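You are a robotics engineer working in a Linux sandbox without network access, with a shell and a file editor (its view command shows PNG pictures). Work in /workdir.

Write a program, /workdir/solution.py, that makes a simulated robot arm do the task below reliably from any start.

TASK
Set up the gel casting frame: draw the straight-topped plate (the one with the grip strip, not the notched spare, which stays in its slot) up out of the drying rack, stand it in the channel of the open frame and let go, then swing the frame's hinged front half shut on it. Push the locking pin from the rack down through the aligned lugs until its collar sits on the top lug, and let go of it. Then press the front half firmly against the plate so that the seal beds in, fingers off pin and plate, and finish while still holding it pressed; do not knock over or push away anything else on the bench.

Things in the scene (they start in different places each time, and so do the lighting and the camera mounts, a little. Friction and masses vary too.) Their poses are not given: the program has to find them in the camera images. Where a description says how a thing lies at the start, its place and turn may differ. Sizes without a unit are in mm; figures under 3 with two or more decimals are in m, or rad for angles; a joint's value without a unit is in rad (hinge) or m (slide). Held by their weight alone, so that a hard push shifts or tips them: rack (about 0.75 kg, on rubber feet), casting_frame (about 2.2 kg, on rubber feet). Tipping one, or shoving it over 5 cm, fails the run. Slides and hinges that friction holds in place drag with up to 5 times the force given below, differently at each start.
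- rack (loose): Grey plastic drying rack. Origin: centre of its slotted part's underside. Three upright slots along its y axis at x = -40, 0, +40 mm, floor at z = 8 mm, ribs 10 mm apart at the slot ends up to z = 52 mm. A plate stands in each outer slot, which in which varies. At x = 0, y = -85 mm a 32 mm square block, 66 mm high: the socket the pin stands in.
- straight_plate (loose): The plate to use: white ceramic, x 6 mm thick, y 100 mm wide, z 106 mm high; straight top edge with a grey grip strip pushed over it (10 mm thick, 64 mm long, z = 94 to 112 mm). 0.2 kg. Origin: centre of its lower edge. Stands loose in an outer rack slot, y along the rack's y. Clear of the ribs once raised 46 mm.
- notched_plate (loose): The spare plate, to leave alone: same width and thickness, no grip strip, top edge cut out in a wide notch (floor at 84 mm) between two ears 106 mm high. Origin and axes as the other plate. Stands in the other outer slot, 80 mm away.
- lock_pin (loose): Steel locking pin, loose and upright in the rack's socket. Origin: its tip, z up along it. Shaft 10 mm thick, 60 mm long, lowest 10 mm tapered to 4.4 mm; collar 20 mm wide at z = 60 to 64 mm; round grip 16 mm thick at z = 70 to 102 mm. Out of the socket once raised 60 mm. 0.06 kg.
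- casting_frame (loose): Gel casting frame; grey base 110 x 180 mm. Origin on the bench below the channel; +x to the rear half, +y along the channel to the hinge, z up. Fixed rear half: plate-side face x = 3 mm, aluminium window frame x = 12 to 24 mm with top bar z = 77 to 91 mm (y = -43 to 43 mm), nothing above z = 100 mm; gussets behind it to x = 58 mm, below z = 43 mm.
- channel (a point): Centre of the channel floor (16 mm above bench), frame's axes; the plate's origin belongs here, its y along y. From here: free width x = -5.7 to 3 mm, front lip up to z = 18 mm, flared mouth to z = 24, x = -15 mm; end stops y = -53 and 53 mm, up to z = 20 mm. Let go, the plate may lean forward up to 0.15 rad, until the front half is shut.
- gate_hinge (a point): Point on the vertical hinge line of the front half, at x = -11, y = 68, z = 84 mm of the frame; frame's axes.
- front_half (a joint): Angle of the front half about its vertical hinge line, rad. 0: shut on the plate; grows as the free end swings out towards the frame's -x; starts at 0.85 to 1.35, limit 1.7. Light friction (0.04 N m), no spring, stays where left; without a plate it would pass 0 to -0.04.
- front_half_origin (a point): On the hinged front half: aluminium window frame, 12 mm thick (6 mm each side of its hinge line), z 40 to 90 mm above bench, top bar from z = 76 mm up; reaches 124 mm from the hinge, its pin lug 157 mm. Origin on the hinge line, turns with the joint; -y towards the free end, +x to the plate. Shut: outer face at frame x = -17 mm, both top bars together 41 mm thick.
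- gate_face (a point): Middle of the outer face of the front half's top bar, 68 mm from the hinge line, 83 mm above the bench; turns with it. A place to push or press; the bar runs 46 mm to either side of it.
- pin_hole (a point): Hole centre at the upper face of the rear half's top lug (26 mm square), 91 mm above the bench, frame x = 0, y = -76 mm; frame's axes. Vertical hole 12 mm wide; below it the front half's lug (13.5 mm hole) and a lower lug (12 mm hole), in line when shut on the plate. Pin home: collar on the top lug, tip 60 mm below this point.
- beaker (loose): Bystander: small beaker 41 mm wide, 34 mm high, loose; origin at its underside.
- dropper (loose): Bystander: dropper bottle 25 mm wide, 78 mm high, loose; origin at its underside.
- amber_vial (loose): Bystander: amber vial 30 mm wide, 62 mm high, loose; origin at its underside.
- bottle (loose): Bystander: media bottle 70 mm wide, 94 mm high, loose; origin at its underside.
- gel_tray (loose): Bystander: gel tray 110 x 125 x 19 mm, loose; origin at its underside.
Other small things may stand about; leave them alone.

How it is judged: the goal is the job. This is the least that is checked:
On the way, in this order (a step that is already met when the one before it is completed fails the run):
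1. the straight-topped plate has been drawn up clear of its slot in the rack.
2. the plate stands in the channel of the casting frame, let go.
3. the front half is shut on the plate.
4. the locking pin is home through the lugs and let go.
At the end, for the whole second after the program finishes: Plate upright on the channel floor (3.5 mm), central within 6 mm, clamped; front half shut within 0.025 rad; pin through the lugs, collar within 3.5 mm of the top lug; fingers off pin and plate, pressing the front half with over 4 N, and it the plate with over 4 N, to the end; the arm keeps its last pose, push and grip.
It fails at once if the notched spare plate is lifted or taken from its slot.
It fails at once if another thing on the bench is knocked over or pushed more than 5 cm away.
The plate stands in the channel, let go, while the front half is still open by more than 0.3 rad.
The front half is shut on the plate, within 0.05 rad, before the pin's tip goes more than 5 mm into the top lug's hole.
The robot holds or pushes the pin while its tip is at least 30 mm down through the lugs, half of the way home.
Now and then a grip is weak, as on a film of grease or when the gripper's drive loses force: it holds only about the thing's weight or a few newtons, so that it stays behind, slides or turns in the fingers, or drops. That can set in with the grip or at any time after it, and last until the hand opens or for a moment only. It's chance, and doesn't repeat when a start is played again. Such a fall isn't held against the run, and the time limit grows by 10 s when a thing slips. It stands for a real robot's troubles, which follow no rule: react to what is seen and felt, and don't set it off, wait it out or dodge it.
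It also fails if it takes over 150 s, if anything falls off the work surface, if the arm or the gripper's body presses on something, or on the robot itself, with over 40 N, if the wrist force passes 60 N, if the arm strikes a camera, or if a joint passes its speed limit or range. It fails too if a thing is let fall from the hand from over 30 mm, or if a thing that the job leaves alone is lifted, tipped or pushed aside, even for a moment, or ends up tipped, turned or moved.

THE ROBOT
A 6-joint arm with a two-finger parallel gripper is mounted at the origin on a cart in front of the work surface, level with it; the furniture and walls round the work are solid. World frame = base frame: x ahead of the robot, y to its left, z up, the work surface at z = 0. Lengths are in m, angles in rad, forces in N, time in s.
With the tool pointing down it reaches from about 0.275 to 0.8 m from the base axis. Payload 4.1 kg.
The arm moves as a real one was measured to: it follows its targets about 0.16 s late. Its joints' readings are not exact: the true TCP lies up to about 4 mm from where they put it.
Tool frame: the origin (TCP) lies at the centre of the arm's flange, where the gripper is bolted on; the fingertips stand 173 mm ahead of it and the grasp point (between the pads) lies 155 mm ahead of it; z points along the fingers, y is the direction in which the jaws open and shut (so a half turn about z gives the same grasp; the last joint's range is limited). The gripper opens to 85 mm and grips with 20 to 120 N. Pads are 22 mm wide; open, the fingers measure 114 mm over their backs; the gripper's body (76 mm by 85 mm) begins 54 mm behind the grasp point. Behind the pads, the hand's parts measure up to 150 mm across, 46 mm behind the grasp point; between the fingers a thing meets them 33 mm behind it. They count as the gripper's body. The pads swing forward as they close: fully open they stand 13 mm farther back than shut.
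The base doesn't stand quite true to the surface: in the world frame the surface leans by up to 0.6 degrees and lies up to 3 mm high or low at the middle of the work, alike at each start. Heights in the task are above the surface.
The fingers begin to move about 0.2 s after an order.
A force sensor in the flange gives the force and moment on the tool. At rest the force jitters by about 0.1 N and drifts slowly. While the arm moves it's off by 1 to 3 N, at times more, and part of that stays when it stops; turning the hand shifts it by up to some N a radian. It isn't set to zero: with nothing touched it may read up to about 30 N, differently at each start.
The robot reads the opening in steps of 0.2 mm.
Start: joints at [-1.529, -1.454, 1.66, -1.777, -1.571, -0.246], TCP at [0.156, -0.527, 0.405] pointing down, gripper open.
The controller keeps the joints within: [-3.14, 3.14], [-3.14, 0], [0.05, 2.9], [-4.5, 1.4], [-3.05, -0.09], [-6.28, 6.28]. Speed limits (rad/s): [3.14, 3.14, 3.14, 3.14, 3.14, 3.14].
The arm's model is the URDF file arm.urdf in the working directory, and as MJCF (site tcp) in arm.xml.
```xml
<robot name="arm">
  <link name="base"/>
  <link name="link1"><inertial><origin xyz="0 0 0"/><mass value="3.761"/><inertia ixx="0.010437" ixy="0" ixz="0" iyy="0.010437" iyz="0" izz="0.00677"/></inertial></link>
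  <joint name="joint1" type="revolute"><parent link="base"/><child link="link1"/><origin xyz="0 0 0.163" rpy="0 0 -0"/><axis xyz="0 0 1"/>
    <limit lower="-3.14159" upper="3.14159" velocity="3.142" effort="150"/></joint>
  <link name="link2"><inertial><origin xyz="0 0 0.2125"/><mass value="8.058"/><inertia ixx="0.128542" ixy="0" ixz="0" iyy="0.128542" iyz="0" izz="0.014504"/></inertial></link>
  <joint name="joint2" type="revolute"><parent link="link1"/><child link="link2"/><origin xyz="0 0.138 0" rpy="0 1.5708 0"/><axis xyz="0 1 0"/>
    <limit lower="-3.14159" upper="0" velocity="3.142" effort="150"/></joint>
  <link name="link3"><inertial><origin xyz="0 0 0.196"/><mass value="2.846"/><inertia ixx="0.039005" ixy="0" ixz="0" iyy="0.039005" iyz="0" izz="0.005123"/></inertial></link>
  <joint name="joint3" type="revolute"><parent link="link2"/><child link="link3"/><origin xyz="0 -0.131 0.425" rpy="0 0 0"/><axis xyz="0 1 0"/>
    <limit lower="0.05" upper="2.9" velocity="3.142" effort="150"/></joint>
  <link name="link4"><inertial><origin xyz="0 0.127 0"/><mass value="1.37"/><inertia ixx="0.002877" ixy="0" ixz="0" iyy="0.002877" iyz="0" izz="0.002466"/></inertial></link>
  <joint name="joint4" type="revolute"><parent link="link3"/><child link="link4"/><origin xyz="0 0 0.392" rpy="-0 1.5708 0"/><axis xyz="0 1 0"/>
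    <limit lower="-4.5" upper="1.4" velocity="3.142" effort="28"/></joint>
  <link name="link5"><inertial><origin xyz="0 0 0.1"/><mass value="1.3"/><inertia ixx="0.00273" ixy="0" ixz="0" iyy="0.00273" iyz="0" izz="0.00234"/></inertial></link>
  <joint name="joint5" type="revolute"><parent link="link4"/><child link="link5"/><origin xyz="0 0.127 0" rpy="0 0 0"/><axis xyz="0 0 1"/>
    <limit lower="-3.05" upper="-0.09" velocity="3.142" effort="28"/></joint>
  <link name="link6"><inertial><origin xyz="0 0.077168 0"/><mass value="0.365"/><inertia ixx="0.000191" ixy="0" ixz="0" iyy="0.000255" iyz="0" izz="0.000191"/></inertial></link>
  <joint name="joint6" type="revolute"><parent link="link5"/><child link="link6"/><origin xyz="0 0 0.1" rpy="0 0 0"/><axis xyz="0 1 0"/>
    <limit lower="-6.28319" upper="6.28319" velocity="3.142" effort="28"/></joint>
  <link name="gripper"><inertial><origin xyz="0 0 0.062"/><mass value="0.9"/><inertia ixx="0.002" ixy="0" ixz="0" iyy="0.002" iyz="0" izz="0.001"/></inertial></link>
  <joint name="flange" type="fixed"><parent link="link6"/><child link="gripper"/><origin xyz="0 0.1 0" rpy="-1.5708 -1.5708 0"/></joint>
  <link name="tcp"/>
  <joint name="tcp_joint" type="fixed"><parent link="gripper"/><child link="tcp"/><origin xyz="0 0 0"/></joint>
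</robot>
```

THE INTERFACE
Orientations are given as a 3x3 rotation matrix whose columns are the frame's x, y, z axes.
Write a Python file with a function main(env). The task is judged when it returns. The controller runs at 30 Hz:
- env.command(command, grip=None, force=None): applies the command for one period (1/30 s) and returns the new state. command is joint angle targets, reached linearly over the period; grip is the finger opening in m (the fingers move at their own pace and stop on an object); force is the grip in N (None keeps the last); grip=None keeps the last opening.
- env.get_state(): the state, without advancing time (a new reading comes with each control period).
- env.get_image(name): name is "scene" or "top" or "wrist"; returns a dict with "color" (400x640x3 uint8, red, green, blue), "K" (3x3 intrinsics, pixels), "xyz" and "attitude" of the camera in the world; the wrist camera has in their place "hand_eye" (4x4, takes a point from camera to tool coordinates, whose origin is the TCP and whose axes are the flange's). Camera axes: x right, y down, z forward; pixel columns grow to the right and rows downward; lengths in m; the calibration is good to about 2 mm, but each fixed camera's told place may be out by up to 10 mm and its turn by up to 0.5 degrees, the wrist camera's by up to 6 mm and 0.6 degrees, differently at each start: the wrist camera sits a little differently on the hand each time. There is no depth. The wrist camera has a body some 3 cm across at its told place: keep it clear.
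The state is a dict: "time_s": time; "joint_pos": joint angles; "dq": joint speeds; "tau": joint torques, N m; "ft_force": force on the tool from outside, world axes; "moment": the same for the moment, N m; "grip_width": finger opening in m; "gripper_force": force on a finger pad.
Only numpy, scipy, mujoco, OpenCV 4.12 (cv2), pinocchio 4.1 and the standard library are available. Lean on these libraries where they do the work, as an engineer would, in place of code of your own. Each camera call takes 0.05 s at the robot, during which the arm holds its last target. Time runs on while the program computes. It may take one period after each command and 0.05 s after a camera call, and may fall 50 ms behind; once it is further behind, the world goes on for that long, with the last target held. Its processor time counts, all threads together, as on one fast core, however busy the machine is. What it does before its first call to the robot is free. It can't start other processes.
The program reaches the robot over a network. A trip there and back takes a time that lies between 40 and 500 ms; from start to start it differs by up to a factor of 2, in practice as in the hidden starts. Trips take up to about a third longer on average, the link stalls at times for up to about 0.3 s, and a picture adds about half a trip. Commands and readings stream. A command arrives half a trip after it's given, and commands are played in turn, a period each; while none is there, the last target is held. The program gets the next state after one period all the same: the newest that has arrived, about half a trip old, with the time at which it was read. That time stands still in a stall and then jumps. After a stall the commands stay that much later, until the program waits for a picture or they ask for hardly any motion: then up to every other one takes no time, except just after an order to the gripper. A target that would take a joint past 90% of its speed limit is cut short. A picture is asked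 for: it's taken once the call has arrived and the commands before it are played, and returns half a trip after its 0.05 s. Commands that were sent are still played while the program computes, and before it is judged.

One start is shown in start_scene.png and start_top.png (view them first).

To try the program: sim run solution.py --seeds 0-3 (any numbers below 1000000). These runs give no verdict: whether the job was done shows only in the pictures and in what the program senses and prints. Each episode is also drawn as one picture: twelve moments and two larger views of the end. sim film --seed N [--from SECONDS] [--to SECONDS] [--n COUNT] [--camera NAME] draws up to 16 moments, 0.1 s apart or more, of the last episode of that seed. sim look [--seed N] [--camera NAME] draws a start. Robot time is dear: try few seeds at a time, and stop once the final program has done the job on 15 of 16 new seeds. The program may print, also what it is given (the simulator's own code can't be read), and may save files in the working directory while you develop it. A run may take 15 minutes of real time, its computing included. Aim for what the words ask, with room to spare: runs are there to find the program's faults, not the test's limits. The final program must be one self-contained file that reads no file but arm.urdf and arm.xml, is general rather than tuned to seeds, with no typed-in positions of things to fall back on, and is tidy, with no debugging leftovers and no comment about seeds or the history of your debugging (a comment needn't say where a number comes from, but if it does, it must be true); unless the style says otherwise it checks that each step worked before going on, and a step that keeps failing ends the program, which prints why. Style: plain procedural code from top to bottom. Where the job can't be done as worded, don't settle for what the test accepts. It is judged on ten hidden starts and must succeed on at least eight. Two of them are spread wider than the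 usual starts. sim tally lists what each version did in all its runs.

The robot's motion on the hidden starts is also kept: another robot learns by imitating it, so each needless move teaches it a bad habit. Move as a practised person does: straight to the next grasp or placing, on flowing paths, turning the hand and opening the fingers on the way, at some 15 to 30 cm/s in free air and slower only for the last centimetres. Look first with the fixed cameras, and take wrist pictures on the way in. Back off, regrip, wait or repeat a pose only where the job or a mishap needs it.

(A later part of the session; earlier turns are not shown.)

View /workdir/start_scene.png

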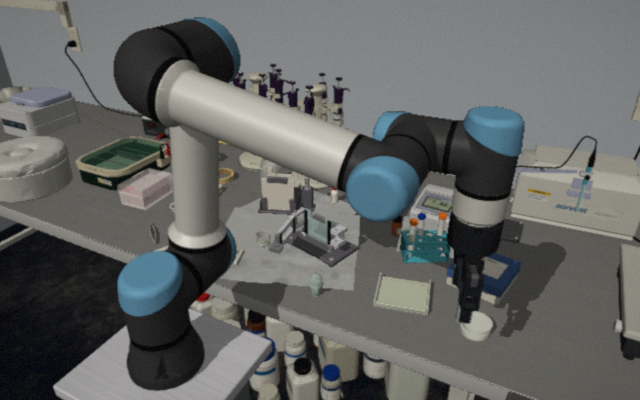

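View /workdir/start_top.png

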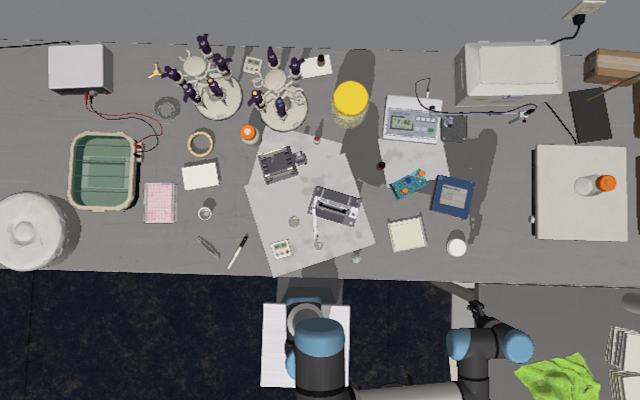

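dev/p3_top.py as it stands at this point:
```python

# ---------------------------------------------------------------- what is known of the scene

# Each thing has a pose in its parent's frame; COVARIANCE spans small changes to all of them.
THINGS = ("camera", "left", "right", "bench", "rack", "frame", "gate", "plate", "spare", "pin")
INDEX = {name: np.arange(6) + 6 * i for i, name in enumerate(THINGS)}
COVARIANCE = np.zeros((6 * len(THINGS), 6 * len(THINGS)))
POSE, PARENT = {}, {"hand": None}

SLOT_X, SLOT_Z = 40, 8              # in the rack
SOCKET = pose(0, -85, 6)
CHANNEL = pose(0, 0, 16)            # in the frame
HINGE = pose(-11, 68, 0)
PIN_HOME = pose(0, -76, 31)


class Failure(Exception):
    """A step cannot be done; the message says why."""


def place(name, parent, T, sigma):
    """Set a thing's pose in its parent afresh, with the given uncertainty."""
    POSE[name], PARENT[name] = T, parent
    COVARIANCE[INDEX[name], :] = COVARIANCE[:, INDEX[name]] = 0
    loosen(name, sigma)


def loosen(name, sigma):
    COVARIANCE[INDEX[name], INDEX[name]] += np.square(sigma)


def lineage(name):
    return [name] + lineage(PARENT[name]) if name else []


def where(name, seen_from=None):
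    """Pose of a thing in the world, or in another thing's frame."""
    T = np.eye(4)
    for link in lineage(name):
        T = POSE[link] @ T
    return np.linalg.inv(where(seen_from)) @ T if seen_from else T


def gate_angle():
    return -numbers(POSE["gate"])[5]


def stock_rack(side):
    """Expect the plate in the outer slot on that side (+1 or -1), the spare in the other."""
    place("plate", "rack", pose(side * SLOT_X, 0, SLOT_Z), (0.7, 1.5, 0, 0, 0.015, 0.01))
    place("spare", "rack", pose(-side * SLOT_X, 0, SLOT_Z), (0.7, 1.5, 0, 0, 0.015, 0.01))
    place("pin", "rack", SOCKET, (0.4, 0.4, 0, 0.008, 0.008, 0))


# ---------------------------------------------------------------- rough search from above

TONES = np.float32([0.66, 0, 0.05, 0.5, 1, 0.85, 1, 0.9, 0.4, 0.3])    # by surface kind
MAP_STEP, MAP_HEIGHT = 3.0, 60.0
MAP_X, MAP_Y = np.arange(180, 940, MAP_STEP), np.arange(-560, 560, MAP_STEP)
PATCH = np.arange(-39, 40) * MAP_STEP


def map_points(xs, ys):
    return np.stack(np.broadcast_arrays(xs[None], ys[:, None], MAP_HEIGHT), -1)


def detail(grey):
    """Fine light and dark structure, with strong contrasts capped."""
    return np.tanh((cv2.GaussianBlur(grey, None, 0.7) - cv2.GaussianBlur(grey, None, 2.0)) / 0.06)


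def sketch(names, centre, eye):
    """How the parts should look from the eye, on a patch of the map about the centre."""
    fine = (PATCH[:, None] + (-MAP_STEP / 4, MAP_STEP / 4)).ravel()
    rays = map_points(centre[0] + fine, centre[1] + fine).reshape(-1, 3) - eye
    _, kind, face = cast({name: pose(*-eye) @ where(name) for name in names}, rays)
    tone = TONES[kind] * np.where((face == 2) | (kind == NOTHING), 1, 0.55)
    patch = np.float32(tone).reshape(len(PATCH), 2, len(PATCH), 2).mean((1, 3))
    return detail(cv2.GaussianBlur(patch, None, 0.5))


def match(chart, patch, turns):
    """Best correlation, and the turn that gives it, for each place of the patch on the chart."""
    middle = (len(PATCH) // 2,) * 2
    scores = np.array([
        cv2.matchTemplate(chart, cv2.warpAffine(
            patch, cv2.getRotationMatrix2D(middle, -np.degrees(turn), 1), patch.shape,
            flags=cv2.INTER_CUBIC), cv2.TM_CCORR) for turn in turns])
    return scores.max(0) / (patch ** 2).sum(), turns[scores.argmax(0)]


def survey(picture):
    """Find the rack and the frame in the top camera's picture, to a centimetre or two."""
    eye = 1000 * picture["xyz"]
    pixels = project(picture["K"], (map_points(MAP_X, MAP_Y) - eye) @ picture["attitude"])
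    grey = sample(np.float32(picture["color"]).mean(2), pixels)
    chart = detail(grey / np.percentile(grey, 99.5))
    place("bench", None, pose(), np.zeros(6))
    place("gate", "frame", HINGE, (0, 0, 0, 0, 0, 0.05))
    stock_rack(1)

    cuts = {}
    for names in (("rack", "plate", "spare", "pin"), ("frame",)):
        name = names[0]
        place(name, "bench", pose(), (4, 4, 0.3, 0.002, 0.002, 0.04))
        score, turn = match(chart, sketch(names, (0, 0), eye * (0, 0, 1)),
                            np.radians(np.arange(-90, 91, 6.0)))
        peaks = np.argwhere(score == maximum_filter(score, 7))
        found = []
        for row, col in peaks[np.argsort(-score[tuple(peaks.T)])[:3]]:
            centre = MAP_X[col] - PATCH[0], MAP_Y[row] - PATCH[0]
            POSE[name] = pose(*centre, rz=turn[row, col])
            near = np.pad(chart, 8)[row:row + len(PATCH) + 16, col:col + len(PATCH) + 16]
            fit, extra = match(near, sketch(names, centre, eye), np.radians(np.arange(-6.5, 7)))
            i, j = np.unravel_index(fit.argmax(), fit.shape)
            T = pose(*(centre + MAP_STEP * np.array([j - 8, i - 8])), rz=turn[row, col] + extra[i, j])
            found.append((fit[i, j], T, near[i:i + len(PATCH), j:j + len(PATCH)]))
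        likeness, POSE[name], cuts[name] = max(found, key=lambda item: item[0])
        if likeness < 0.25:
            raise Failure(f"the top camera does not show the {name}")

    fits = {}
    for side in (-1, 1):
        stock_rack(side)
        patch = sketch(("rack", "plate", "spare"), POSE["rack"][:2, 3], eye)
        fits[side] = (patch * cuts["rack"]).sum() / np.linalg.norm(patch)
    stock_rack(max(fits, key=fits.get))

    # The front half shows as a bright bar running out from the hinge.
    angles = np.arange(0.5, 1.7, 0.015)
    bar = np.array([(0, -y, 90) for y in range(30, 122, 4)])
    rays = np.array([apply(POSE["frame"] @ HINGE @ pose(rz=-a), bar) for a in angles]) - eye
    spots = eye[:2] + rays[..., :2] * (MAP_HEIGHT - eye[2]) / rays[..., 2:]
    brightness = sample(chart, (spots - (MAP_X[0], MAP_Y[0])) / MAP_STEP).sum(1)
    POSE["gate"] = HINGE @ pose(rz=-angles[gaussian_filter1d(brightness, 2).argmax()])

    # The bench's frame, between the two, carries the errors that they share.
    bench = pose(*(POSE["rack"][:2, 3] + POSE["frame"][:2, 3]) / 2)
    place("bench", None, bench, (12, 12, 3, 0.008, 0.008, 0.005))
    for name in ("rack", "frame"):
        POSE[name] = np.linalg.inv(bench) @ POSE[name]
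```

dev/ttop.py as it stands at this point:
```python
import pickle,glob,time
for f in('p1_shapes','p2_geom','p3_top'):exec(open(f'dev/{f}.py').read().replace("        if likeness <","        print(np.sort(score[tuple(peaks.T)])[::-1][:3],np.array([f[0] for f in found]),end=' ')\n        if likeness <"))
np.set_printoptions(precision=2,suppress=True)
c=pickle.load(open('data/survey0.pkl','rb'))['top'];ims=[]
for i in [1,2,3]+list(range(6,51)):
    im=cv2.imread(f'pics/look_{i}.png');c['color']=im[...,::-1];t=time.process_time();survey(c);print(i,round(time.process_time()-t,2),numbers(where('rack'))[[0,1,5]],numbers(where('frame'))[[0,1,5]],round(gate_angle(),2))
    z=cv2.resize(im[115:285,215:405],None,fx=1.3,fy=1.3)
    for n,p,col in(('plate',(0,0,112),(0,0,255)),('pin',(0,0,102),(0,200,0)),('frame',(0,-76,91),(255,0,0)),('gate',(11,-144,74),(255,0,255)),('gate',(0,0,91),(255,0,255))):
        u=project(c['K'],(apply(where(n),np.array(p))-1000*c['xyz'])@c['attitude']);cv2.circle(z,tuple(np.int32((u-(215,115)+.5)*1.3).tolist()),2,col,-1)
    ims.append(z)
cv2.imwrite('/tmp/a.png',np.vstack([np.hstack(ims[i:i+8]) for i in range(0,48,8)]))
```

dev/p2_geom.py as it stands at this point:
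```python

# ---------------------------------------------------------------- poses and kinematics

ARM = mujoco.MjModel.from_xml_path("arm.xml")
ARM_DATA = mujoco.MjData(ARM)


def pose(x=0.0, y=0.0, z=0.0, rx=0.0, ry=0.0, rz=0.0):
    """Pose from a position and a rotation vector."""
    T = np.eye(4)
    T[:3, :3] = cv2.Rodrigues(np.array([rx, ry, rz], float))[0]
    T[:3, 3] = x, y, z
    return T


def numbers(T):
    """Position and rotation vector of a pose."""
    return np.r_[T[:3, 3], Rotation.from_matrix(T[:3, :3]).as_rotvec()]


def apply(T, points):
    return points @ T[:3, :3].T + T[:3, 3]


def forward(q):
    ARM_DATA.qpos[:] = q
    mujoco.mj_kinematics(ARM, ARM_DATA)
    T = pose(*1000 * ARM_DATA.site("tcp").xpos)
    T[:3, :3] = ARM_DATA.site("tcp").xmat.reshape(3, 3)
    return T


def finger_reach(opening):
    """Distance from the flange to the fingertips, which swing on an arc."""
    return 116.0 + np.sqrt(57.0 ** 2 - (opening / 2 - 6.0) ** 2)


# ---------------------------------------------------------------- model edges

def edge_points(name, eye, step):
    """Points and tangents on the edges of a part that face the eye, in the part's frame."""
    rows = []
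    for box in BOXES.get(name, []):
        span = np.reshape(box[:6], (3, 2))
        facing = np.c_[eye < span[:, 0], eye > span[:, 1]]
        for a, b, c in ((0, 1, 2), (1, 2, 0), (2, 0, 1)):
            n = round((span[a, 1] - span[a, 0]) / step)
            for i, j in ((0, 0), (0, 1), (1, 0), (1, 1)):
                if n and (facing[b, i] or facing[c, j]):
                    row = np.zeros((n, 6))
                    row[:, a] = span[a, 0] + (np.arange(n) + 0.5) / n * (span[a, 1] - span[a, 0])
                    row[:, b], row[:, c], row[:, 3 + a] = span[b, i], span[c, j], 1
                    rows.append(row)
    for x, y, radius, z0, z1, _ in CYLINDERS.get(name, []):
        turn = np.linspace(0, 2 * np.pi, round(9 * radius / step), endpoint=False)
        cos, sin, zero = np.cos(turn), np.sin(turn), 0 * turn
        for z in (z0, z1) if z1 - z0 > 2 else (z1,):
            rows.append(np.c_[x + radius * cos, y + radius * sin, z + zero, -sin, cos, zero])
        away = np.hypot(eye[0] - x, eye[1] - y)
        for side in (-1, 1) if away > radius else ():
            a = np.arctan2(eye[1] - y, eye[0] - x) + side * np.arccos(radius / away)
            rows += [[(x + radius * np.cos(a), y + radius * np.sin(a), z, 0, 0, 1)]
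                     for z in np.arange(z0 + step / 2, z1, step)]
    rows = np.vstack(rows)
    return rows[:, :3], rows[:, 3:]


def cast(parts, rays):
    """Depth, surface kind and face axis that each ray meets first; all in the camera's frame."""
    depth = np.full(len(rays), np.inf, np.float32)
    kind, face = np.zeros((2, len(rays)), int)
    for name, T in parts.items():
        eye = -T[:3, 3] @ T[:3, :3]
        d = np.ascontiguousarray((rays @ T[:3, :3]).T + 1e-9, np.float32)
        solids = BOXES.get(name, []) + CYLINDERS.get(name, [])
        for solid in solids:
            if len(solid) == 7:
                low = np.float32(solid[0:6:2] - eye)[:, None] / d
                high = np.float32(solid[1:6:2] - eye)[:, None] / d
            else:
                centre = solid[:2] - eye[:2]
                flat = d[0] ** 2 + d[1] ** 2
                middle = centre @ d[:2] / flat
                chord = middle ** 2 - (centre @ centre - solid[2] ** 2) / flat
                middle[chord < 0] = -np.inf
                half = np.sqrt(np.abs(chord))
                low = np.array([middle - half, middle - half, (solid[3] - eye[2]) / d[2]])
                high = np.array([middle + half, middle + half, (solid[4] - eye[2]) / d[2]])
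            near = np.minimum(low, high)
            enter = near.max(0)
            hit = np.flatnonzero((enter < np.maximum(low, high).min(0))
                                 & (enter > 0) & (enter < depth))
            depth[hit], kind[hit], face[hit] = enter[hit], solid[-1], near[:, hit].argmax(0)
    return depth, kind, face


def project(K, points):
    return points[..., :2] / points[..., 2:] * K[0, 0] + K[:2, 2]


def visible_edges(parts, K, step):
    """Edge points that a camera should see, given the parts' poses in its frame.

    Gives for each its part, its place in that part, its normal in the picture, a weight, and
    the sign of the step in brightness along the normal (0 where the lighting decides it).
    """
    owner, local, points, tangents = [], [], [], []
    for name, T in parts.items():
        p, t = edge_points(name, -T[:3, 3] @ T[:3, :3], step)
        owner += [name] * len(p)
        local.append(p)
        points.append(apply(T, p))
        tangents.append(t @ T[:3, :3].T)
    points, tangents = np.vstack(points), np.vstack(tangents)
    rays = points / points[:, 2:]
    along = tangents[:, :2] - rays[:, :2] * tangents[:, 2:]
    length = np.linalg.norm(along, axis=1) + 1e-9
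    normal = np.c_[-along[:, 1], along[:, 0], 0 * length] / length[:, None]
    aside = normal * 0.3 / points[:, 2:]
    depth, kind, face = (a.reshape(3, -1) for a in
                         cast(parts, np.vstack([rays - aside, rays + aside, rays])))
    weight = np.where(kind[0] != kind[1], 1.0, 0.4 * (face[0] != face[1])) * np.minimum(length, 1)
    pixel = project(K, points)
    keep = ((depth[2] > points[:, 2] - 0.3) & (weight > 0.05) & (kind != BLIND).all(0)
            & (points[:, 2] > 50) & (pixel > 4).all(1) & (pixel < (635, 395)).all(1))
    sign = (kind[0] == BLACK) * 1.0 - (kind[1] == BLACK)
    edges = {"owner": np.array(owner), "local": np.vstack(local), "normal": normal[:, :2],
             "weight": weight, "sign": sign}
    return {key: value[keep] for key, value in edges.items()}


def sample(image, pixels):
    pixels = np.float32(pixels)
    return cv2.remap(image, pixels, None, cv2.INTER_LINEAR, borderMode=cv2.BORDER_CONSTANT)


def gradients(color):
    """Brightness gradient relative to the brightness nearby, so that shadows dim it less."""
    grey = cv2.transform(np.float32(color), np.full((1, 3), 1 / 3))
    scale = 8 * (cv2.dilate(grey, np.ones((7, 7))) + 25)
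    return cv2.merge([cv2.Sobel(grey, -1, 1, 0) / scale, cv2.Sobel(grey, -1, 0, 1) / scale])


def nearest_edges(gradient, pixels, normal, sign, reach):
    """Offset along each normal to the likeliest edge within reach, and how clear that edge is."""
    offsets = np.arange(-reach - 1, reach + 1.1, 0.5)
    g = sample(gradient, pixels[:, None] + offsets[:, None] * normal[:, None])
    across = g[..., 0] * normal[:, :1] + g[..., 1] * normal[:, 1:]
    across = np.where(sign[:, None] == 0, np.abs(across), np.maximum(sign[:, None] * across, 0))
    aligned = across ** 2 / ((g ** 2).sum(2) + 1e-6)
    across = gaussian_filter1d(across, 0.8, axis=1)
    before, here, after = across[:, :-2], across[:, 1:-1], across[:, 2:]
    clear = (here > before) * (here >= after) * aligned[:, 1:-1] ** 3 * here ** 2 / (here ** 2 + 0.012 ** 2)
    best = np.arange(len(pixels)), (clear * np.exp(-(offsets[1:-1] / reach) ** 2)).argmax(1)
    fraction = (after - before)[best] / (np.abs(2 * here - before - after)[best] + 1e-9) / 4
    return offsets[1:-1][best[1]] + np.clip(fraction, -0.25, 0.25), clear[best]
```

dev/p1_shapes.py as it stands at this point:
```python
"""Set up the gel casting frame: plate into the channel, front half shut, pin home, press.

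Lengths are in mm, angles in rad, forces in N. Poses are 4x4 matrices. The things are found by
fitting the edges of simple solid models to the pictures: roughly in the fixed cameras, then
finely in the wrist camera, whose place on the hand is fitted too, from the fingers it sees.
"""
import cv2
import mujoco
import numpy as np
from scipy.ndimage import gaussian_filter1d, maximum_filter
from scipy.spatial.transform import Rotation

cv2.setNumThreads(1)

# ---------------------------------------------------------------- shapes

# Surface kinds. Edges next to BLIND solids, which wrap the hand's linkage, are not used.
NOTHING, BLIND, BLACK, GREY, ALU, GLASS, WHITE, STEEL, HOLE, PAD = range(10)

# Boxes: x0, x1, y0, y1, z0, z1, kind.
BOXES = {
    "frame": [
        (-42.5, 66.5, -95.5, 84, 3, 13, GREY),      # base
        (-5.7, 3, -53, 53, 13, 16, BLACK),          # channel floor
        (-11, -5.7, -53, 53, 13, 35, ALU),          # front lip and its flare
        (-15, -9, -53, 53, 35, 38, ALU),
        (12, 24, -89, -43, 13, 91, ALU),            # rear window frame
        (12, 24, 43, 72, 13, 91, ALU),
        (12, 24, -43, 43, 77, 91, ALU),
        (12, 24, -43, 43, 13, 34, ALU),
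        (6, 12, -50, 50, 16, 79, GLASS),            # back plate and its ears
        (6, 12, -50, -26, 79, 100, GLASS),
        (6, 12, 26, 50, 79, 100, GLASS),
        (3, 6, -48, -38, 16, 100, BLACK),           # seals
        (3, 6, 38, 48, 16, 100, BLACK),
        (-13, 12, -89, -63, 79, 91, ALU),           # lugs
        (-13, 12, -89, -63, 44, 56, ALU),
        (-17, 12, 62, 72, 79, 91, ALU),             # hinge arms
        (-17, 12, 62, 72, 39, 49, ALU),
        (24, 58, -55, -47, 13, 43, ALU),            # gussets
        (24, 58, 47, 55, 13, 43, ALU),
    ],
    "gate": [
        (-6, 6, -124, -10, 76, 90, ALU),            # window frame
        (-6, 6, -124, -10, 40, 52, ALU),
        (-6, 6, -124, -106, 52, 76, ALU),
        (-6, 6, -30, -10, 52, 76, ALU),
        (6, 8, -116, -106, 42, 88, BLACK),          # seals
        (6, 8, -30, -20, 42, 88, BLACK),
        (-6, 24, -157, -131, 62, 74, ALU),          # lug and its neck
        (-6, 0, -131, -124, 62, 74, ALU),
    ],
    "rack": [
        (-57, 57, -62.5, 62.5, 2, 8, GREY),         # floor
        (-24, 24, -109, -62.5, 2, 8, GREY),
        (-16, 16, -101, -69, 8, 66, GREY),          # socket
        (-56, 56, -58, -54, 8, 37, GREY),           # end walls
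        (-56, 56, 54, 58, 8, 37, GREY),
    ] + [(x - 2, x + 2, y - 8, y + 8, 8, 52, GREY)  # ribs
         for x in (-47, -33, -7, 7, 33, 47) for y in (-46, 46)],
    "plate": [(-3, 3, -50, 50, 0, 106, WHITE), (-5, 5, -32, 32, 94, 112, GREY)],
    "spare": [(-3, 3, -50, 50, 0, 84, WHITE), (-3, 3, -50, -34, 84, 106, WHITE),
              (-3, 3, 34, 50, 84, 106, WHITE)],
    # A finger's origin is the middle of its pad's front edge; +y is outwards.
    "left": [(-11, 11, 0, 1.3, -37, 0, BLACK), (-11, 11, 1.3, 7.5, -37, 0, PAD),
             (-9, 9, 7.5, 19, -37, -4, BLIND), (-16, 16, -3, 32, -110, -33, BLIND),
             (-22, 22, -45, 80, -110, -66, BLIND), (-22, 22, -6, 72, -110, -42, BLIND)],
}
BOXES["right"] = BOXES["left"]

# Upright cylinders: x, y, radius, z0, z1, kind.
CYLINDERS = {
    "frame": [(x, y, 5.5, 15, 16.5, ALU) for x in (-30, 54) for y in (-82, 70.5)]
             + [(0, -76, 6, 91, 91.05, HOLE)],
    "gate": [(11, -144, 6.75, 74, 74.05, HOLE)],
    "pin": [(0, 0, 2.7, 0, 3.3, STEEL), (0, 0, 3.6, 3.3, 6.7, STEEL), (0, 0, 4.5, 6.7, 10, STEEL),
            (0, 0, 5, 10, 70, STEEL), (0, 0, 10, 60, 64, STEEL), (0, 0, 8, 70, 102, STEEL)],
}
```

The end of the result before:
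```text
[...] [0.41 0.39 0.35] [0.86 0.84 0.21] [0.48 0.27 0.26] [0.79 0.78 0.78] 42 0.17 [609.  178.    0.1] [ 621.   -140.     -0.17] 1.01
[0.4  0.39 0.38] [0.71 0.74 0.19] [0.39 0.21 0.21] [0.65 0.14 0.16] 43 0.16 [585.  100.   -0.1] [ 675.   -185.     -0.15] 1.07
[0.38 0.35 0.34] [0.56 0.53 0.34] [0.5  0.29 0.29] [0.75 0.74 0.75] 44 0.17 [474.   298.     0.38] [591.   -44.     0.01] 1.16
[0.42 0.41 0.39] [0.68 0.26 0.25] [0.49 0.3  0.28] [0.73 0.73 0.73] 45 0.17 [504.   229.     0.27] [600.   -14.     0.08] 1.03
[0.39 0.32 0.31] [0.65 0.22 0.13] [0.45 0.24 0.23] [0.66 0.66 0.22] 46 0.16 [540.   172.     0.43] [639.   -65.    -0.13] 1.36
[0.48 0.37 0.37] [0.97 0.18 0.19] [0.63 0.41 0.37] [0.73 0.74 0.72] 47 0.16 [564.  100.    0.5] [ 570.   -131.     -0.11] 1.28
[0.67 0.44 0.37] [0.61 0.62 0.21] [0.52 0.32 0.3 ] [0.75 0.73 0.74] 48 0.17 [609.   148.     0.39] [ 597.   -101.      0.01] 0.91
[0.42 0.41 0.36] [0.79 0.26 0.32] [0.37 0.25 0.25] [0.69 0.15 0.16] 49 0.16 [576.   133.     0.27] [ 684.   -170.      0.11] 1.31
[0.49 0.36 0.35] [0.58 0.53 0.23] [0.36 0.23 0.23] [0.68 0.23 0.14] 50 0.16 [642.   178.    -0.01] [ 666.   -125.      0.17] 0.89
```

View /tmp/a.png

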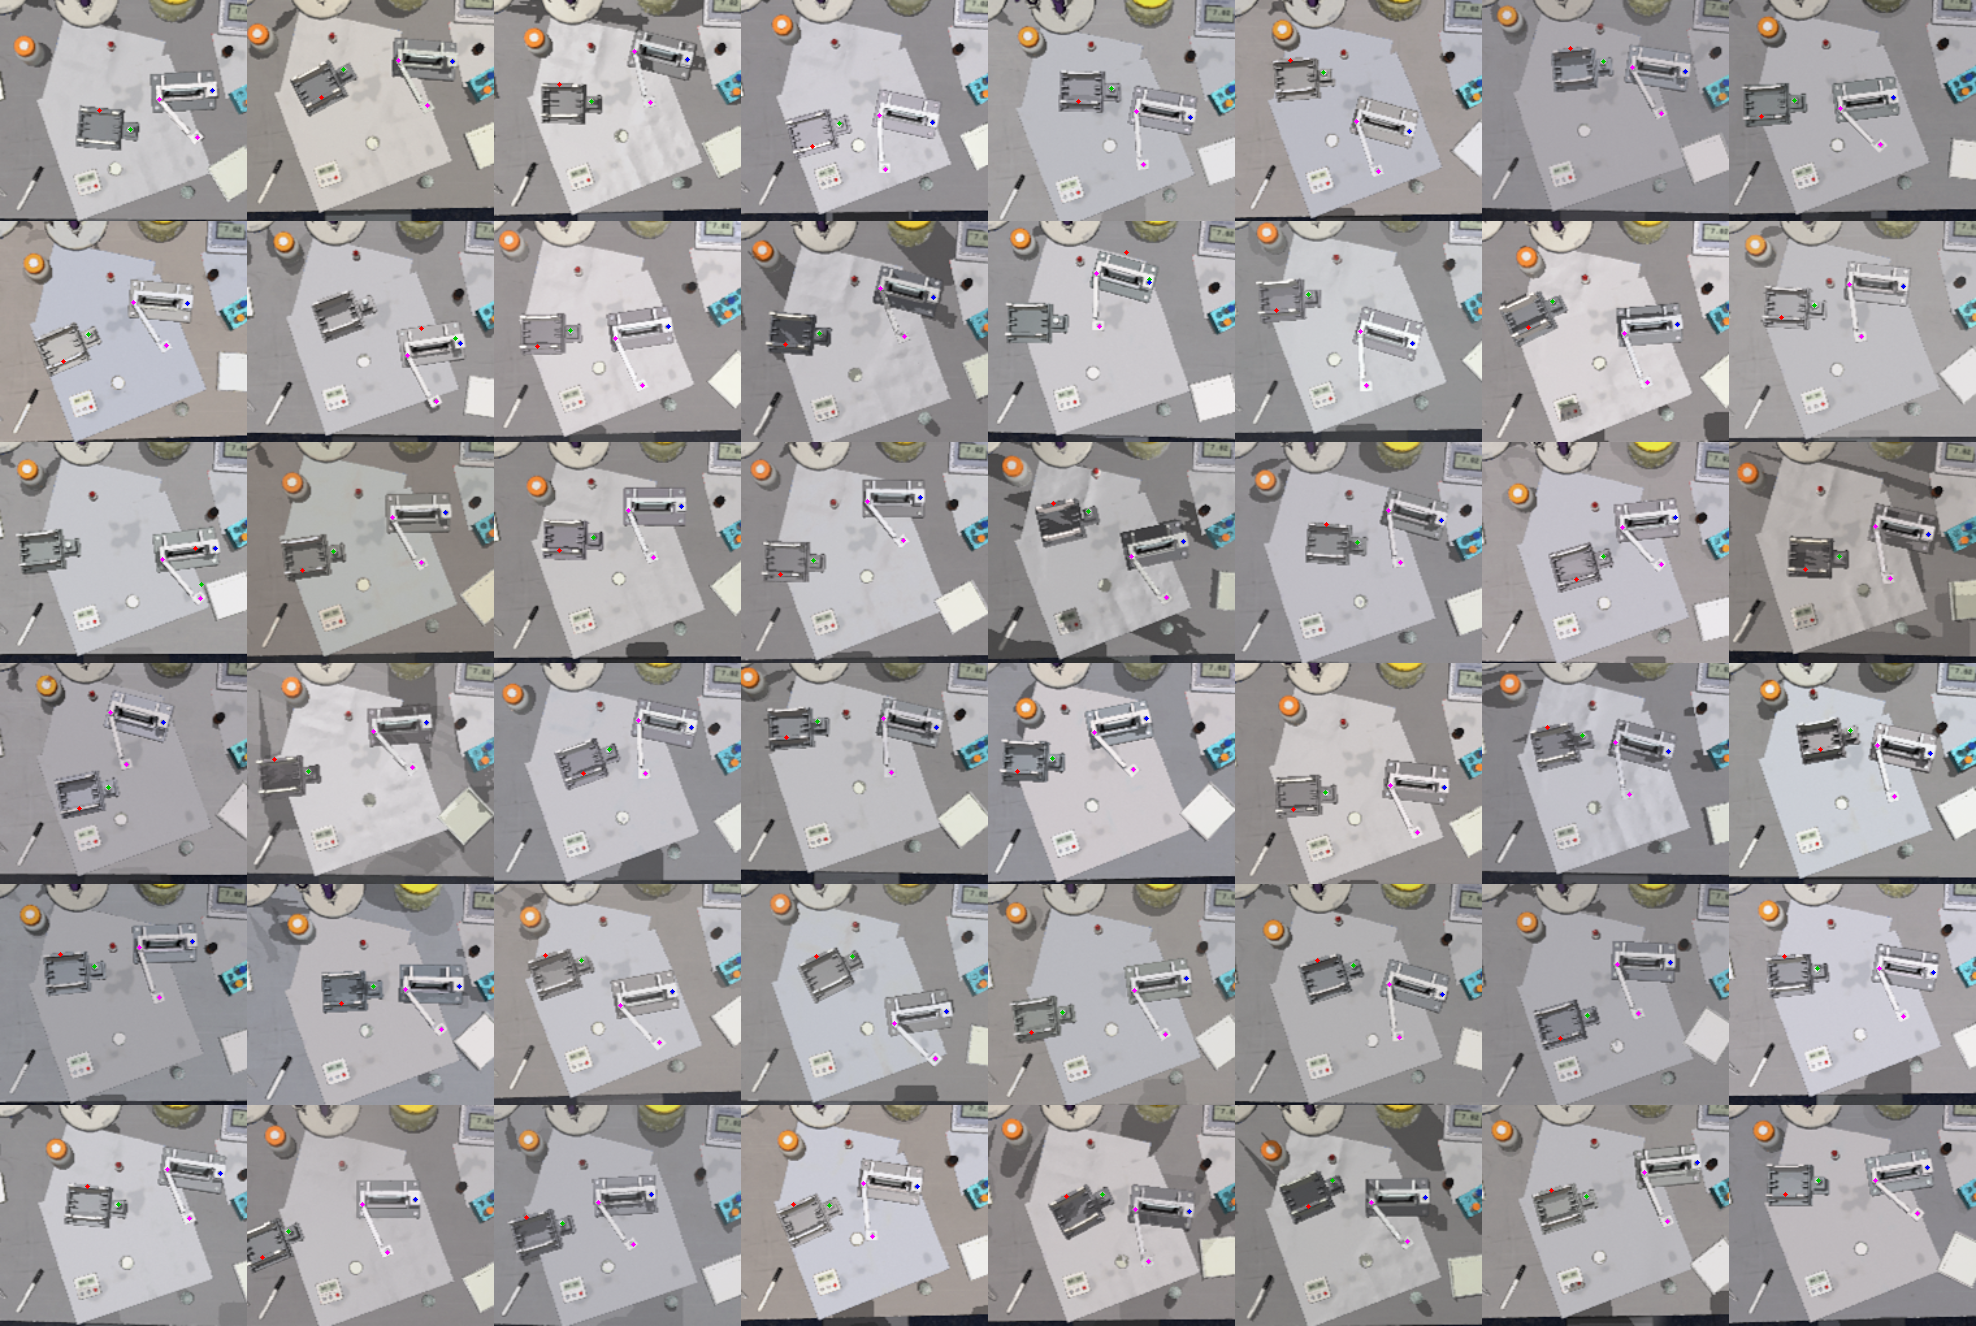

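```bash
cd /workdir; export OMP_NUM_THREADS=1 OPENBLAS_NUM_THREADS=1; python - <<'E'
s=open('dev/p3_top.py').read()
a=s.index('def survey');b=s.index('    # The bench\'s frame')
s=s[:a]+'''def spot(chart, names, eye):
    """Find the first of the parts, which carries the others. Gives the chart's patch about it."""
    name, size = names[0], len(PATCH)
    place(name, "bench", pose(), (4, 4, 0.3, 0.002, 0.002, 0.04))
    bands = []
    for rows in np.array_split(np.arange(len(MAP_Y) - size + 1), 5):
        centre = MAP_X.mean(), MAP_Y[rows].mean() - PATCH[0]
        POSE[name] = pose(*centre)
        bands.append(match(chart[rows[0]:rows[-1] + size], sketch(names, centre, eye),
                           np.radians(np.arange(-72, 73, 6.0))))
    score, turn = np.concatenate(bands, axis=1)
    peaks = np.argwhere(score == maximum_filter(score, 15))
    found = []
    for row, col in peaks[np.argsort(-score[tuple(peaks.T)])[:4]]:
        centre = MAP_X[col] - PATCH[0], MAP_Y[row] - PATCH[0]
        POSE[name] = pose(*centre, rz=turn[row, col])
        near = np.pad(chart, 8)[row:row + size + 16, col:col + size + 16]
        fit, extra = match(near, sketch(names, centre, eye), np.radians(np.arange(-6.5, 7)))
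        i, j = np.unravel_index(fit.argmax(), fit.shape)
        T = pose(MAP_STEP * (j - 8), MAP_STEP * (i - 8)) @ POSE[name] @ pose(rz=extra[i, j])
        found.append((fit[i, j], T, near[i:i + size, j:j + size]))
    likeness, POSE[name], patch = max(found, key=lambda item: item[0])
    if likeness < 0.3:
        raise Failure(f"the top camera does not show the {name}")
    return patch


def on_chart(points, eye):
    spots = eye[:2] + (points - eye)[..., :2] * (MAP_HEIGHT - eye[2]) / (points - eye)[..., 2:]
    return (spots - (MAP_X[0], MAP_Y[0])) / MAP_STEP


def survey(picture):
    """Find the rack and the frame in the top camera's picture, to a centimetre or two."""
    eye = 1000 * picture["xyz"]
    pixels = project(picture["K"], (map_points(MAP_X, MAP_Y) - eye) @ picture["attitude"])
    grey = sample(np.float32(picture["color"]).mean(2), pixels)
    chart = detail(grey / np.percentile(grey, 99.5))
    place("bench", None, pose(), np.zeros(6))
    spot(chart, ("frame",), eye)

    # The front half shows as a bright bar running out from the hinge.
    angles = np.arange(0.5, 1.7, 0.015)
    bar = np.array([(0, -y, 90) for y in range(30, 122, 4)])
    bars = np.array([apply(POSE["frame"] @ HINGE @ pose(rz=-a), bar) for a in angles])
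    brightness = gaussian_filter1d(sample(chart, on_chart(bars, eye)).sum(1), 2)
    place("gate", "frame", HINGE @ pose(rz=-angles[brightness.argmax()]), (0, 0, 0, 0, 0, 0.05))

    # With the frame blanked out, find the rack and guess which slot the plate is in.
    base = np.array([(-42, -95, 40), (67, -95, 40), (67, 85, 40), (-42, 85, 40)])
    cv2.fillConvexPoly(chart, np.int32(on_chart(apply(POSE["frame"], base), eye)), 0)
    stock_rack(1)
    seen = spot(chart, ("rack", "plate", "spare", "pin"), eye)
    fits = {}
    for side in (-1, 1):
        stock_rack(side)
        patch = sketch(("rack", "plate", "spare"), POSE["rack"][:2, 3], eye)
        fits[side] = (patch * seen).sum() / np.linalg.norm(patch)
    stock_rack(max(fits, key=fits.get))

'''+s[b:]
s=s.replace('np.arange(180, 940, MAP_STEP), np.arange(-560, 560','np.arange(200, 950, MAP_STEP), np.arange(-570, 570')
open('dev/p3_top.py','w').write(s)
s=open('dev/ttop.py').read().replace('"        if likeness <","        print','"    if likeness <","    print').replace('\\n        if like','\\n    if like').replace('[:3],np.array([f[0] for f in found])','[:2],np.array([f[0] for f in found])').replace(",numbers(where('rack'))[[0,1,5]],numbers(where('frame'))[[0,1,5]],round(gate_angle(),2)",",POSE['plate'][0,3]")
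open('dev/ttop.py','w').write(s)
s=open('dev/p2_geom.py').read().replace('116.0 + np.sqrt(57.0 ** 2 - (opening / 2 - 6.0) ** 2)','115.4 + np.sqrt(57 ** 2 - (opening / 2 - 7.5) ** 2)')
open('dev/p2_geom.py','w').write(s)
s=open('dev/p1_shapes.py').read()
a=s.index('    "left"');b=s.index('}\nBOXES["right"]')
s=s[:a]+'''    "left": [
        (-11, 11, 0, 1.3, -37, 0, BLACK),           # pad: rubber face and its carrier
        (-11, 11, 1.3, 6.5, -37, 0, PAD),
        (-7, 7, 6.5, 10, -37, -16, BLACK),
        (-8, 8, 10, 19, -37, -4, BLIND),
        (-16, 16, -3, 32, -110, -38, BLIND),
        (-20, 20, 20, 72, -110, -46, BLIND),
        (-22, 22, -45, 80, -110, -66, BLIND),
    ],
'''+s[b:]
s=s.replace('(-42.5, 66.5, -95.5, 84, 3, 13, GREY),      #','(-43, 66.5, -96, 84, 4, 13, GREY),          #')
open('dev/p1_shapes.py','w').write(s)
E
python dev/ttop.py
cat > dev/p4_wrist.py <<'E'


# ---------------------------------------------------------------- fine fit in the wrist camera

PARTS = ("left", "right", "rack", "frame", "gate", "plate", "spare", "pin")


def expected_edges(view, names):
    """The named parts' edge points in the wrist picture, as things are believed to lie."""
    return visible_edges({name: where(name, "camera") for name in PARTS}, names, view["K"])


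def camera_points(edges):
    points = edges["local"].copy()
    for name in set(edges["owner"]):
        own = edges["owner"] == name
        points[own] = apply(where(name, "camera"), points[own])
    return points


def grid(**spans):
    """Small pose changes: every mix of the given (limit, step) along x, y, z, rx, ry, rz."""
    axes = [np.arange(-spans[k][0], spans[k][0] + 1e-6, spans[k][1]) if k in spans else [0.0]
            for k in ("x", "y", "z", "rx", "ry", "rz")]
    return np.stack(np.meshgrid(*axes), -1).reshape(-1, 6)


def search(view, name, names, changes, pivot=0.0):
    """Give a thing the change of pose that lays the named parts best on the picture's edges.

    Turns are about the point at height `pivot` on the thing's z axis.
    """
    edges = expected_edges(view, names)
    if len(edges["weight"]) < 8:
        return
    edges = {key: value[::len(value) // 300 + 1] for key, value in edges.items()}
    T = where(name, "camera") @ pose(z=pivot)
    local = np.float32(apply(np.linalg.inv(T), camera_points(edges)))
    turns = np.float32(T[:3, :3] @ Rotation.from_rotvec(changes[:, 3:]).as_matrix())
    points = local @ turns.transpose(0, 2, 1) + np.float32(apply(T, changes[:, :3]))[:, None]
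    g = sample(view["gradient"], project(np.float32(view["K"]), points))
    score = clarity(g, edges["normal"], edges["sign"])[1] @ np.float32(edges["weight"])
    change = pose(z=pivot) @ pose(*changes[score.argmax()]) @ pose(z=-pivot)
    POSE[name] = POSE[name] @ (np.linalg.inv(change) if name == "camera" else change)


def refine(view, names, prior):
    """Kalman update of all poses from the named parts' edges, starting where search left them."""
    for reach in (3.0, 1.6):
        edges = expected_edges(view, names)
        if len(edges["weight"]) < 8:
            return
        for _ in range(4):
            points, normal = camera_points(edges), edges["normal"]
            miss, clear = nearest_edges(view["gradient"], project(view["K"], points), normal,
                                        edges["sign"], reach)
            weight = clear * edges["weight"] / (1 + (2.5 * miss / reach) ** 2) ** 2
            pull = np.c_[normal, -(normal * points[:, :2]).sum(1) / points[:, 2]]
            pull *= view["K"][0, 0] / points[:, 2:]
            jacobian = []
            for name in THINGS:
                T = where(name, "camera")
                moved = np.isin(edges["owner"], [p for p in PARTS if name in lineage(p)])[:, None]
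                block = np.c_[pull @ T[:3, :3], np.cross(points - T[:3, 3], pull) @ T[:3, :3]]
                jacobian.append(-block if name == "camera" else block * moved)
            J = np.hstack(jacobian)
            offset = np.concatenate([numbers(np.linalg.inv(prior[n]) @ POSE[n]) for n in THINGS])
            posterior = np.linalg.solve(
                np.eye(len(offset)) + COVARIANCE @ (J.T * weight) @ J, COVARIANCE)
            offset = posterior @ (J.T @ (weight * (miss + J @ offset)))
            for name in THINGS:
                POSE[name] = prior[name] @ pose(*offset[INDEX[name]])
    COVARIANCE[:] = (posterior + posterior.T) / 2


def support(view, *names):
    """Share of the parts' expected edges that the picture shows."""
    edges = expected_edges(view, names)
    if len(edges["weight"]) < 8:
        return 0.0
    miss, clear = nearest_edges(view["gradient"], project(view["K"], camera_points(edges)),
                                edges["normal"], edges["sign"], 1.0)
    return np.average((clear > 0.2) & (np.abs(miss) < 1), weights=edges["weight"])


def require(view, *names):
    for name in names:
        if support(view, name) < SEEN:
            raise Failure(f"the wrist camera does not show the {name} where it should be")


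def find_rack(view):
    """First close look: place the camera on the hand, then the rack, and tell the plates apart."""
    prior = dict(POSE)
    search(view, "camera", FINGERS, grid(x=(7, 1), y=(7, 1), z=(6, 2)))
    search(view, "rack", ("rack", "plate", "spare", "pin"), grid(x=(30, 2), y=(30, 2), rz=(0.06, 0.03)))
    fits = {}
    for side in (-1, 1):
        stock_rack(side)
        search(view, "rack", ("rack", "plate", "spare", "pin"),
               grid(x=(2, 1), y=(2, 1), z=(6, 3), rz=(0.015, 0.015)))
        fits[side] = support(view, "plate", "spare"), POSE["rack"]
    side = max(fits, key=lambda s: fits[s][0])
    stock_rack(side)
    POSE["rack"] = fits[side][1]
    prior.update(plate=POSE["plate"], spare=POSE["spare"])
    refine(view, FINGERS + ("rack", "plate", "spare", "pin"), prior)
    require(view, "rack", "plate", "spare")
E
python - <<'E'
s=open('dev/p4_wrist.py').read().replace('PARTS = ("left", "right", "rack", "frame", "gate", "plate", "spare", "pin")','FINGERS = ("left", "right")\nPARTS = FINGERS + ("rack", "frame", "gate", "plate", "spare", "pin")\nSEEN = 0.35                         # share of its edges that must show for a thing to count as seen')
open('dev/p4_wrist.py','w').write(s)
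s=open('dev/p2_geom.py').read()
s=s.replace('def visible_edges(parts, K, step):\n    """Edge points that a camera should see, given the parts\' poses in its frame.','def visible_edges(parts, names, K):\n    """The named parts\' edge points that a camera sees, given all parts\' poses in its frame.')
s=s.replace('''    for name, T in parts.items():
        p, t = edge_points(name, -T[:3, 3] @ T[:3, :3], step)''','''    for name in names:
        T = parts[name]
        p, t = edge_points(name, -T[:3, 3] @ T[:3, :3], EDGE_STEP.get(name, 3.0))''')
a=s.index('def nearest_edges');b=s.index('    best = np.arange')
s=s[:a]+'''def clarity(g, normal, sign):
    """Gradients' strength along the normals, and how clear an edge (0 to 1) that makes."""
    normal, sign = np.float32(normal), np.float32(sign)
    across = g[..., 0] * normal[..., 0] + g[..., 1] * normal[..., 1]
    across = np.abs(across) * (sign * across >= 0)
    aligned = across ** 2 / (g[..., 0] ** 2 + g[..., 1] ** 2 + 1e-6)
    return across, aligned ** 2 * across ** 2 / (across ** 2 + 0.012 ** 2)


def nearest_edges(gradient, pixels, normal, sign, reach):
    """Offset along each normal to the likeliest edge within reach, and how clear that edge is."""
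    offsets = np.arange(-reach - 1, reach + 1.1, 0.5)
    g = sample(gradient, pixels[:, None] + offsets[:, None] * normal[:, None])
    across, clear = clarity(gaussian_filter1d(g, 0.8, axis=1), normal[:, None], sign[:, None])
    before, here, after = across[:, :-2], across[:, 1:-1], across[:, 2:]
    clear = clear[:, 1:-1] * (here > before) * (here >= after)
'''+s[b:]
open('dev/p2_geom.py','w').write(s)
open('dev/p1_shapes.py','a').write('\n# Spacing of the edge points on the small parts.\nEDGE_STEP = {"left": 1.0, "right": 1.0, "pin": 1.5, "plate": 1.5}\n')
E
cat > dev/twr.py <<'E'
import pickle,glob,time
for f in('p1_shapes','p2_geom','p3_top','p4_wrist'):exec(open(f'dev/{f}.py').read().replace("    side = max(","    print([f[0] for f in fits.values()]);side = max("))
np.set_printoptions(precision=2,suppress=True,linewidth=150)
d=pickle.load(open('data/survey0.pkl','rb'))
for i in(3,4,5,12):
    survey(d['top']);w=d['w'][i];HE=w['hand_eye'].copy();HE[:3,3]*=1000;o=w['st']['grip_width']*1000
    POSE['hand']=forward(w['q']);place('camera','hand',HE,(3.5,3.5,3.5,.006,.006,.006))
    place('left','hand',pose(0,o/2,finger_reach(o)),(.2,.2,.3,.008,0,0));place('right','hand',pose(0,-o/2,finger_reach(o),rz=np.pi),(.2,.2,.3,.008,0,0))
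    t=time.process_time();v=dict(K=w['K'],gradient=gradients(w['color']));find_rack(v);print(time.process_time()-t,[round(support(v,n),2) for n in PARTS])
    k=[1,1,1,1e3,1e3,1e3];print(numbers(np.linalg.inv(HE)@POSE['camera'])*k,numbers(where('rack'))*k,apply(where('plate'),np.array([0,0,103])))
E
python dev/twr.py
```

```text
[0.74 0.24] [0.81 0.25 0.2  0.11] [0.74 0.34] [0.97 0.3  0.3  0.2 ] 1 0.28 40.0
[0.63 0.23] [0.71 0.22 0.25 0.1 ] [0.35 0.33] [0.59 0.24 0.23 0.26] 2 0.29 -40.0
[0.48 0.22] [0.71 0.22 0.15 0.21] [0.82 0.34] [0.82 0.3  0.2  0.18] 3 0.27 40.0
[0.49 0.21] [0.56 0.24 0.2  0.11] [0.43 0.32] [0.6  0.28 0.24 0.18] 6 0.27 -40.0
[0.69 0.22] [0.74 0.26 0.18 0.21] [0.47 0.32] [0.63 0.26 0.26 0.28] 7 0.29 -40.0
[0.55 0.22] [0.65 0.25 0.25 0.17] [0.39 0.28] [0.64 0.27 0.19 0.16] 8 0.29 40.0
[0.53 0.22] [0.63 0.21 0.16 0.15] [0.38 0.31] [0.75 0.25 0.23 0.21] 9 0.28 40.0
[0.7  0.22] [0.75 0.24 0.2  0.1 ] [0.52 0.32] [0.63 0.26 0.27 0.28] 10 0.27 -40.0
[0.51 0.23] [0.66 0.24 0.23 0.19] [0.47 0.29] [0.5  0.27 0.25 0.18] 11 0.26 -40.0
[0.58 0.25] [0.64 0.27 0.23 0.27] [0.42 0.32] [0.69 0.34 0.26 0.25] 12 0.27 40.0
[0.59 0.34] [0.71 0.41 0.23 0.23] [0.59 0.3 ] [0.58 0.24 0.25 0.21] 13 0.27 -40.0
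[0.54 0.23] [0.79 0.22 0.24 0.21] [0.72 0.45] [0.72 0.36 0.3  0.2 ] 14 0.27 -40.0
[0.6  0.25] [0.76 0.16 0.23 0.26] [0.46 0.3 ] [0.55 0.26 0.29 0.25] 15 0.27 -40.0
[0.69 0.21] [0.79 0.23 0.1  0.11] [0.38 0.32] [0.53 0.26 0.31 0.28] 16 0.26 -40.0
[0.7  0.38] [0.75 0.38 0.26 0.24] [0.39 0.3 ] [0.55 0.27 0.21 0.21] 17 0.26 -40.0
[0.53 0.24] [0.63 0.24 0.23 0.16] [0.35 0.3 ] [0.42 0.2  0.24 0.26] 18 0.27 -40.0
[0.67 0.23] [0.7  0.19 0.2  0.21] [0.56 0.33] [0.58 0.35 0.24 0.18] 19 0.27 -40.0
[0.72 0.22] [0.77 0.2  0.22 0.09] [0.61 0.35] [0.68 0.38 0.26 0.32] 20 0.27 -40.0
[0.49 0.25] [0.67 0.34 0.25 0.12] [0.61 0.32] [0.65 0.31 0.26 0.21] 21 0.27 -40.0
[0.57 0.28] [0.68 0.3  0.23 0.19] [0.48 0.29] [0.62 0.27 0.27 0.22] 22 0.28 -40.0
[0.72 0.33] [0.78 0.31 0.14 0.22] [0.74 0.4 ] [0.9  0.69 0.64 0.27] 23 0.28 40.0
[0.52 0.23] [0.68 0.26 0.22 0.22] [0.67 0.29] [0.76 0.26 0.19 0.24] 24 0.26 40.0
[0.7  0.22] [0.74 0.22 0.23 0.21] [0.55 0.3 ] [0.62 0.27 0.3  0.22] 25 0.29 -40.0
[0.71 0.26] [0.77 0.23 0.26 0.25] [0.69 0.37] [0.88 0.27 0.6  0.35] 26 0.27 -40.0
[0.51 0.21] [0.65 0.16 0.19 0.23] [0.64 0.29] [0.68 0.25 0.2  0.21] 27 0.26 -40.0
[0.61 0.21] [0.71 0.21 0.23 0.16] [0.76 0.36] [0.75 0.35 0.33 0.26] 28 0.27 40.0
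[0.44 0.27] [0.71 0.34 0.24 0.2 ] [0.54 0.33] [0.64 0.3  0.4  0.2 ] 29 0.26 -40.0
[0.53 0.23] [0.7  0.25 0.22 0.15] [0.36 0.3 ] [0.48 0.26 0.28 0.2 ] 30 0.27 -40.0
[0.69 0.23] [0.79 0.27 0.21 0.21] [0.51 0.3 ] [0.59 0.26 0.16 0.25] 31 0.27 -40.0
[0.79 0.26] [0.81 0.25 0.14 0.22] [0.54 0.31] [0.73 0.29 0.28 0.23] 32 0.28 -40.0
[0.61 0.23] [0.75 0.25 0.22 0.19] [0.61 0.3 ] [0.9  0.27 0.44 0.21] 33 0.27 40.0
[0.65 0.29] [0.7  0.32 0.26 0.25] [0.46 0.31] [0.56 0.26 0.22 0.22] 34 0.27 -40.0
[0.5  0.28] [0.72 0.39 0.23 0.24] [0.49 0.3 ] [0.66 0.27 0.23 0.19] 35 0.27 40.0
[0.76 0.23] [0.8  0.25 0.25 0.22] [0.49 0.3 ] [0.6  0.28 0.21 0.28] 36 0.27 -40.0
[0.63 0.25] [0.75 0.25 0.21 0.14] [0.62 0.3 ] [0.83 0.27 0.19 0.25] 37 0.28 40.0
[0.56 0.23] [0.71 0.24 0.2  0.11] [0.57 0.34] [0.8  0.29 0.2  0.19] 38 0.28 40.0
[0.64 0.22] [0.72 0.19 0.25 0.17] [0.57 0.33] [0.61 0.36 0.29 0.25] 39 0.26 -40.0
[0.65 0.24] [0.77 0.23 0.11 0.2 ] [0.61 0.34] [0.84 0.29 0.23 0.2 ] 40 0.28 40.0
[0.53 0.21] [0.68 0.21 0.24 0.19] [0.62 0.34] [0.72 0.29 0.3  0.2 ] 41 0.27 -40.0
[0.59 0.19] [0.76 0.19 0.2  0.18] [0.8  0.29] [0.84 0.27 0.25 0.21] 42 0.29 40.0
[0.48 0.23] [0.62 0.25 0.23 0.2 ] [0.75 0.32] [0.7  0.29 0.21 0.2 ] 43 0.28 40.0
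[0.73 0.22] [0.72 0.23 0.2  0.2 ] [0.46 0.35] [0.51 0.3  0.3  0.21] 44 0.27 -40.0
[0.64 0.22] [0.75 0.24 0.23 0.25] [0.58 0.32] [0.68 0.27 0.29 0.31] 45 0.27 40.0
[0.59 0.2 ] [0.66 0.24 0.23 0.09] [0.6  0.31] [0.65 0.28 0.28 0.2 ] 46 0.27 40.0
[0.7  0.22] [0.73 0.25 0.18 0.2 ] [0.69 0.36] [0.98 0.26 0.15 0.21] 47 0.28 40.0
[0.69 0.28] [0.72 0.24 0.28 0.24] [0.51 0.44] [0.59 0.37 0.21 0.2 ] 48 0.29 -40.0
[0.62 0.24] [0.72 0.23 0.23 0.13] [0.55 0.31] [0.85 0.27 0.19 0.32] 49 0.27 40.0
[0.55 0.22] [0.67 0.22 0.24 0.22] [0.35 0.33] [0.51 0.29 0.17 0.16] 50 0.27 -40.0
[np.float64(0.5574526399872725), np.float64(0.5848849770050197)]
0.21324206199999995 [np.float64(0.87), np.float64(0.8), np.float64(0.74), np.float64(0.31), np.float64(0.33), np.float64(0.79), np.float64(0.84), np.float64(0.94)]
[-3.42 -4.63  3.14  3.35  4.15  1.87] [506.23  66.18  -0.47   0.43  -7.47 -97.5 ] [544.43  62.82 110.82]
[np.float64(0.5706693621876138), np.float64(0.6912969791999409)]
0.19723713600000004 [np.float64(0.74), np.float64(0.78), np.float64(0.7), np.float64(0.26), np.float64(0.18), np.float64(0.85), np.float64(0.72), np.float64(0.51)]
[-3.46 -3.72  1.69  3.98  4.26  2.81] [506.41  66.05   1.24   3.38 -10.5  -98.44] [544.85  62.72 112.65]
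[np.float64(0.4505245482267269), np.float64(0.6295468218744822)]
0.18254324 [np.float64(0.96), np.float64(0.85), np.float64(0.74), np.float64(0.64), 0.0, np.float64(0.89), np.float64(0.83), np.float64(0.76)]
[-3.64 -4.2   3.62  3.18  5.32  2.24] [505.97  67.13  -1.02   1.7  -12.75 -98.48] [544.01  63.42 110.47]
[np.float64(0.5360204575995988), np.float64(0.7763281101039956)]
0.18169766900000006 [np.float64(0.79), np.float64(0.8), np.float64(0.77), np.float64(0.32), np.float64(0.81), np.float64(0.84), np.float64(0.88), np.float64(0.67)]
[-3.24 -3.92  1.44  3.28  2.78  2.65] [503.97  65.96  -1.27  -2.37  -2.43 -99.44] [543.94  61.63 109.83]
```

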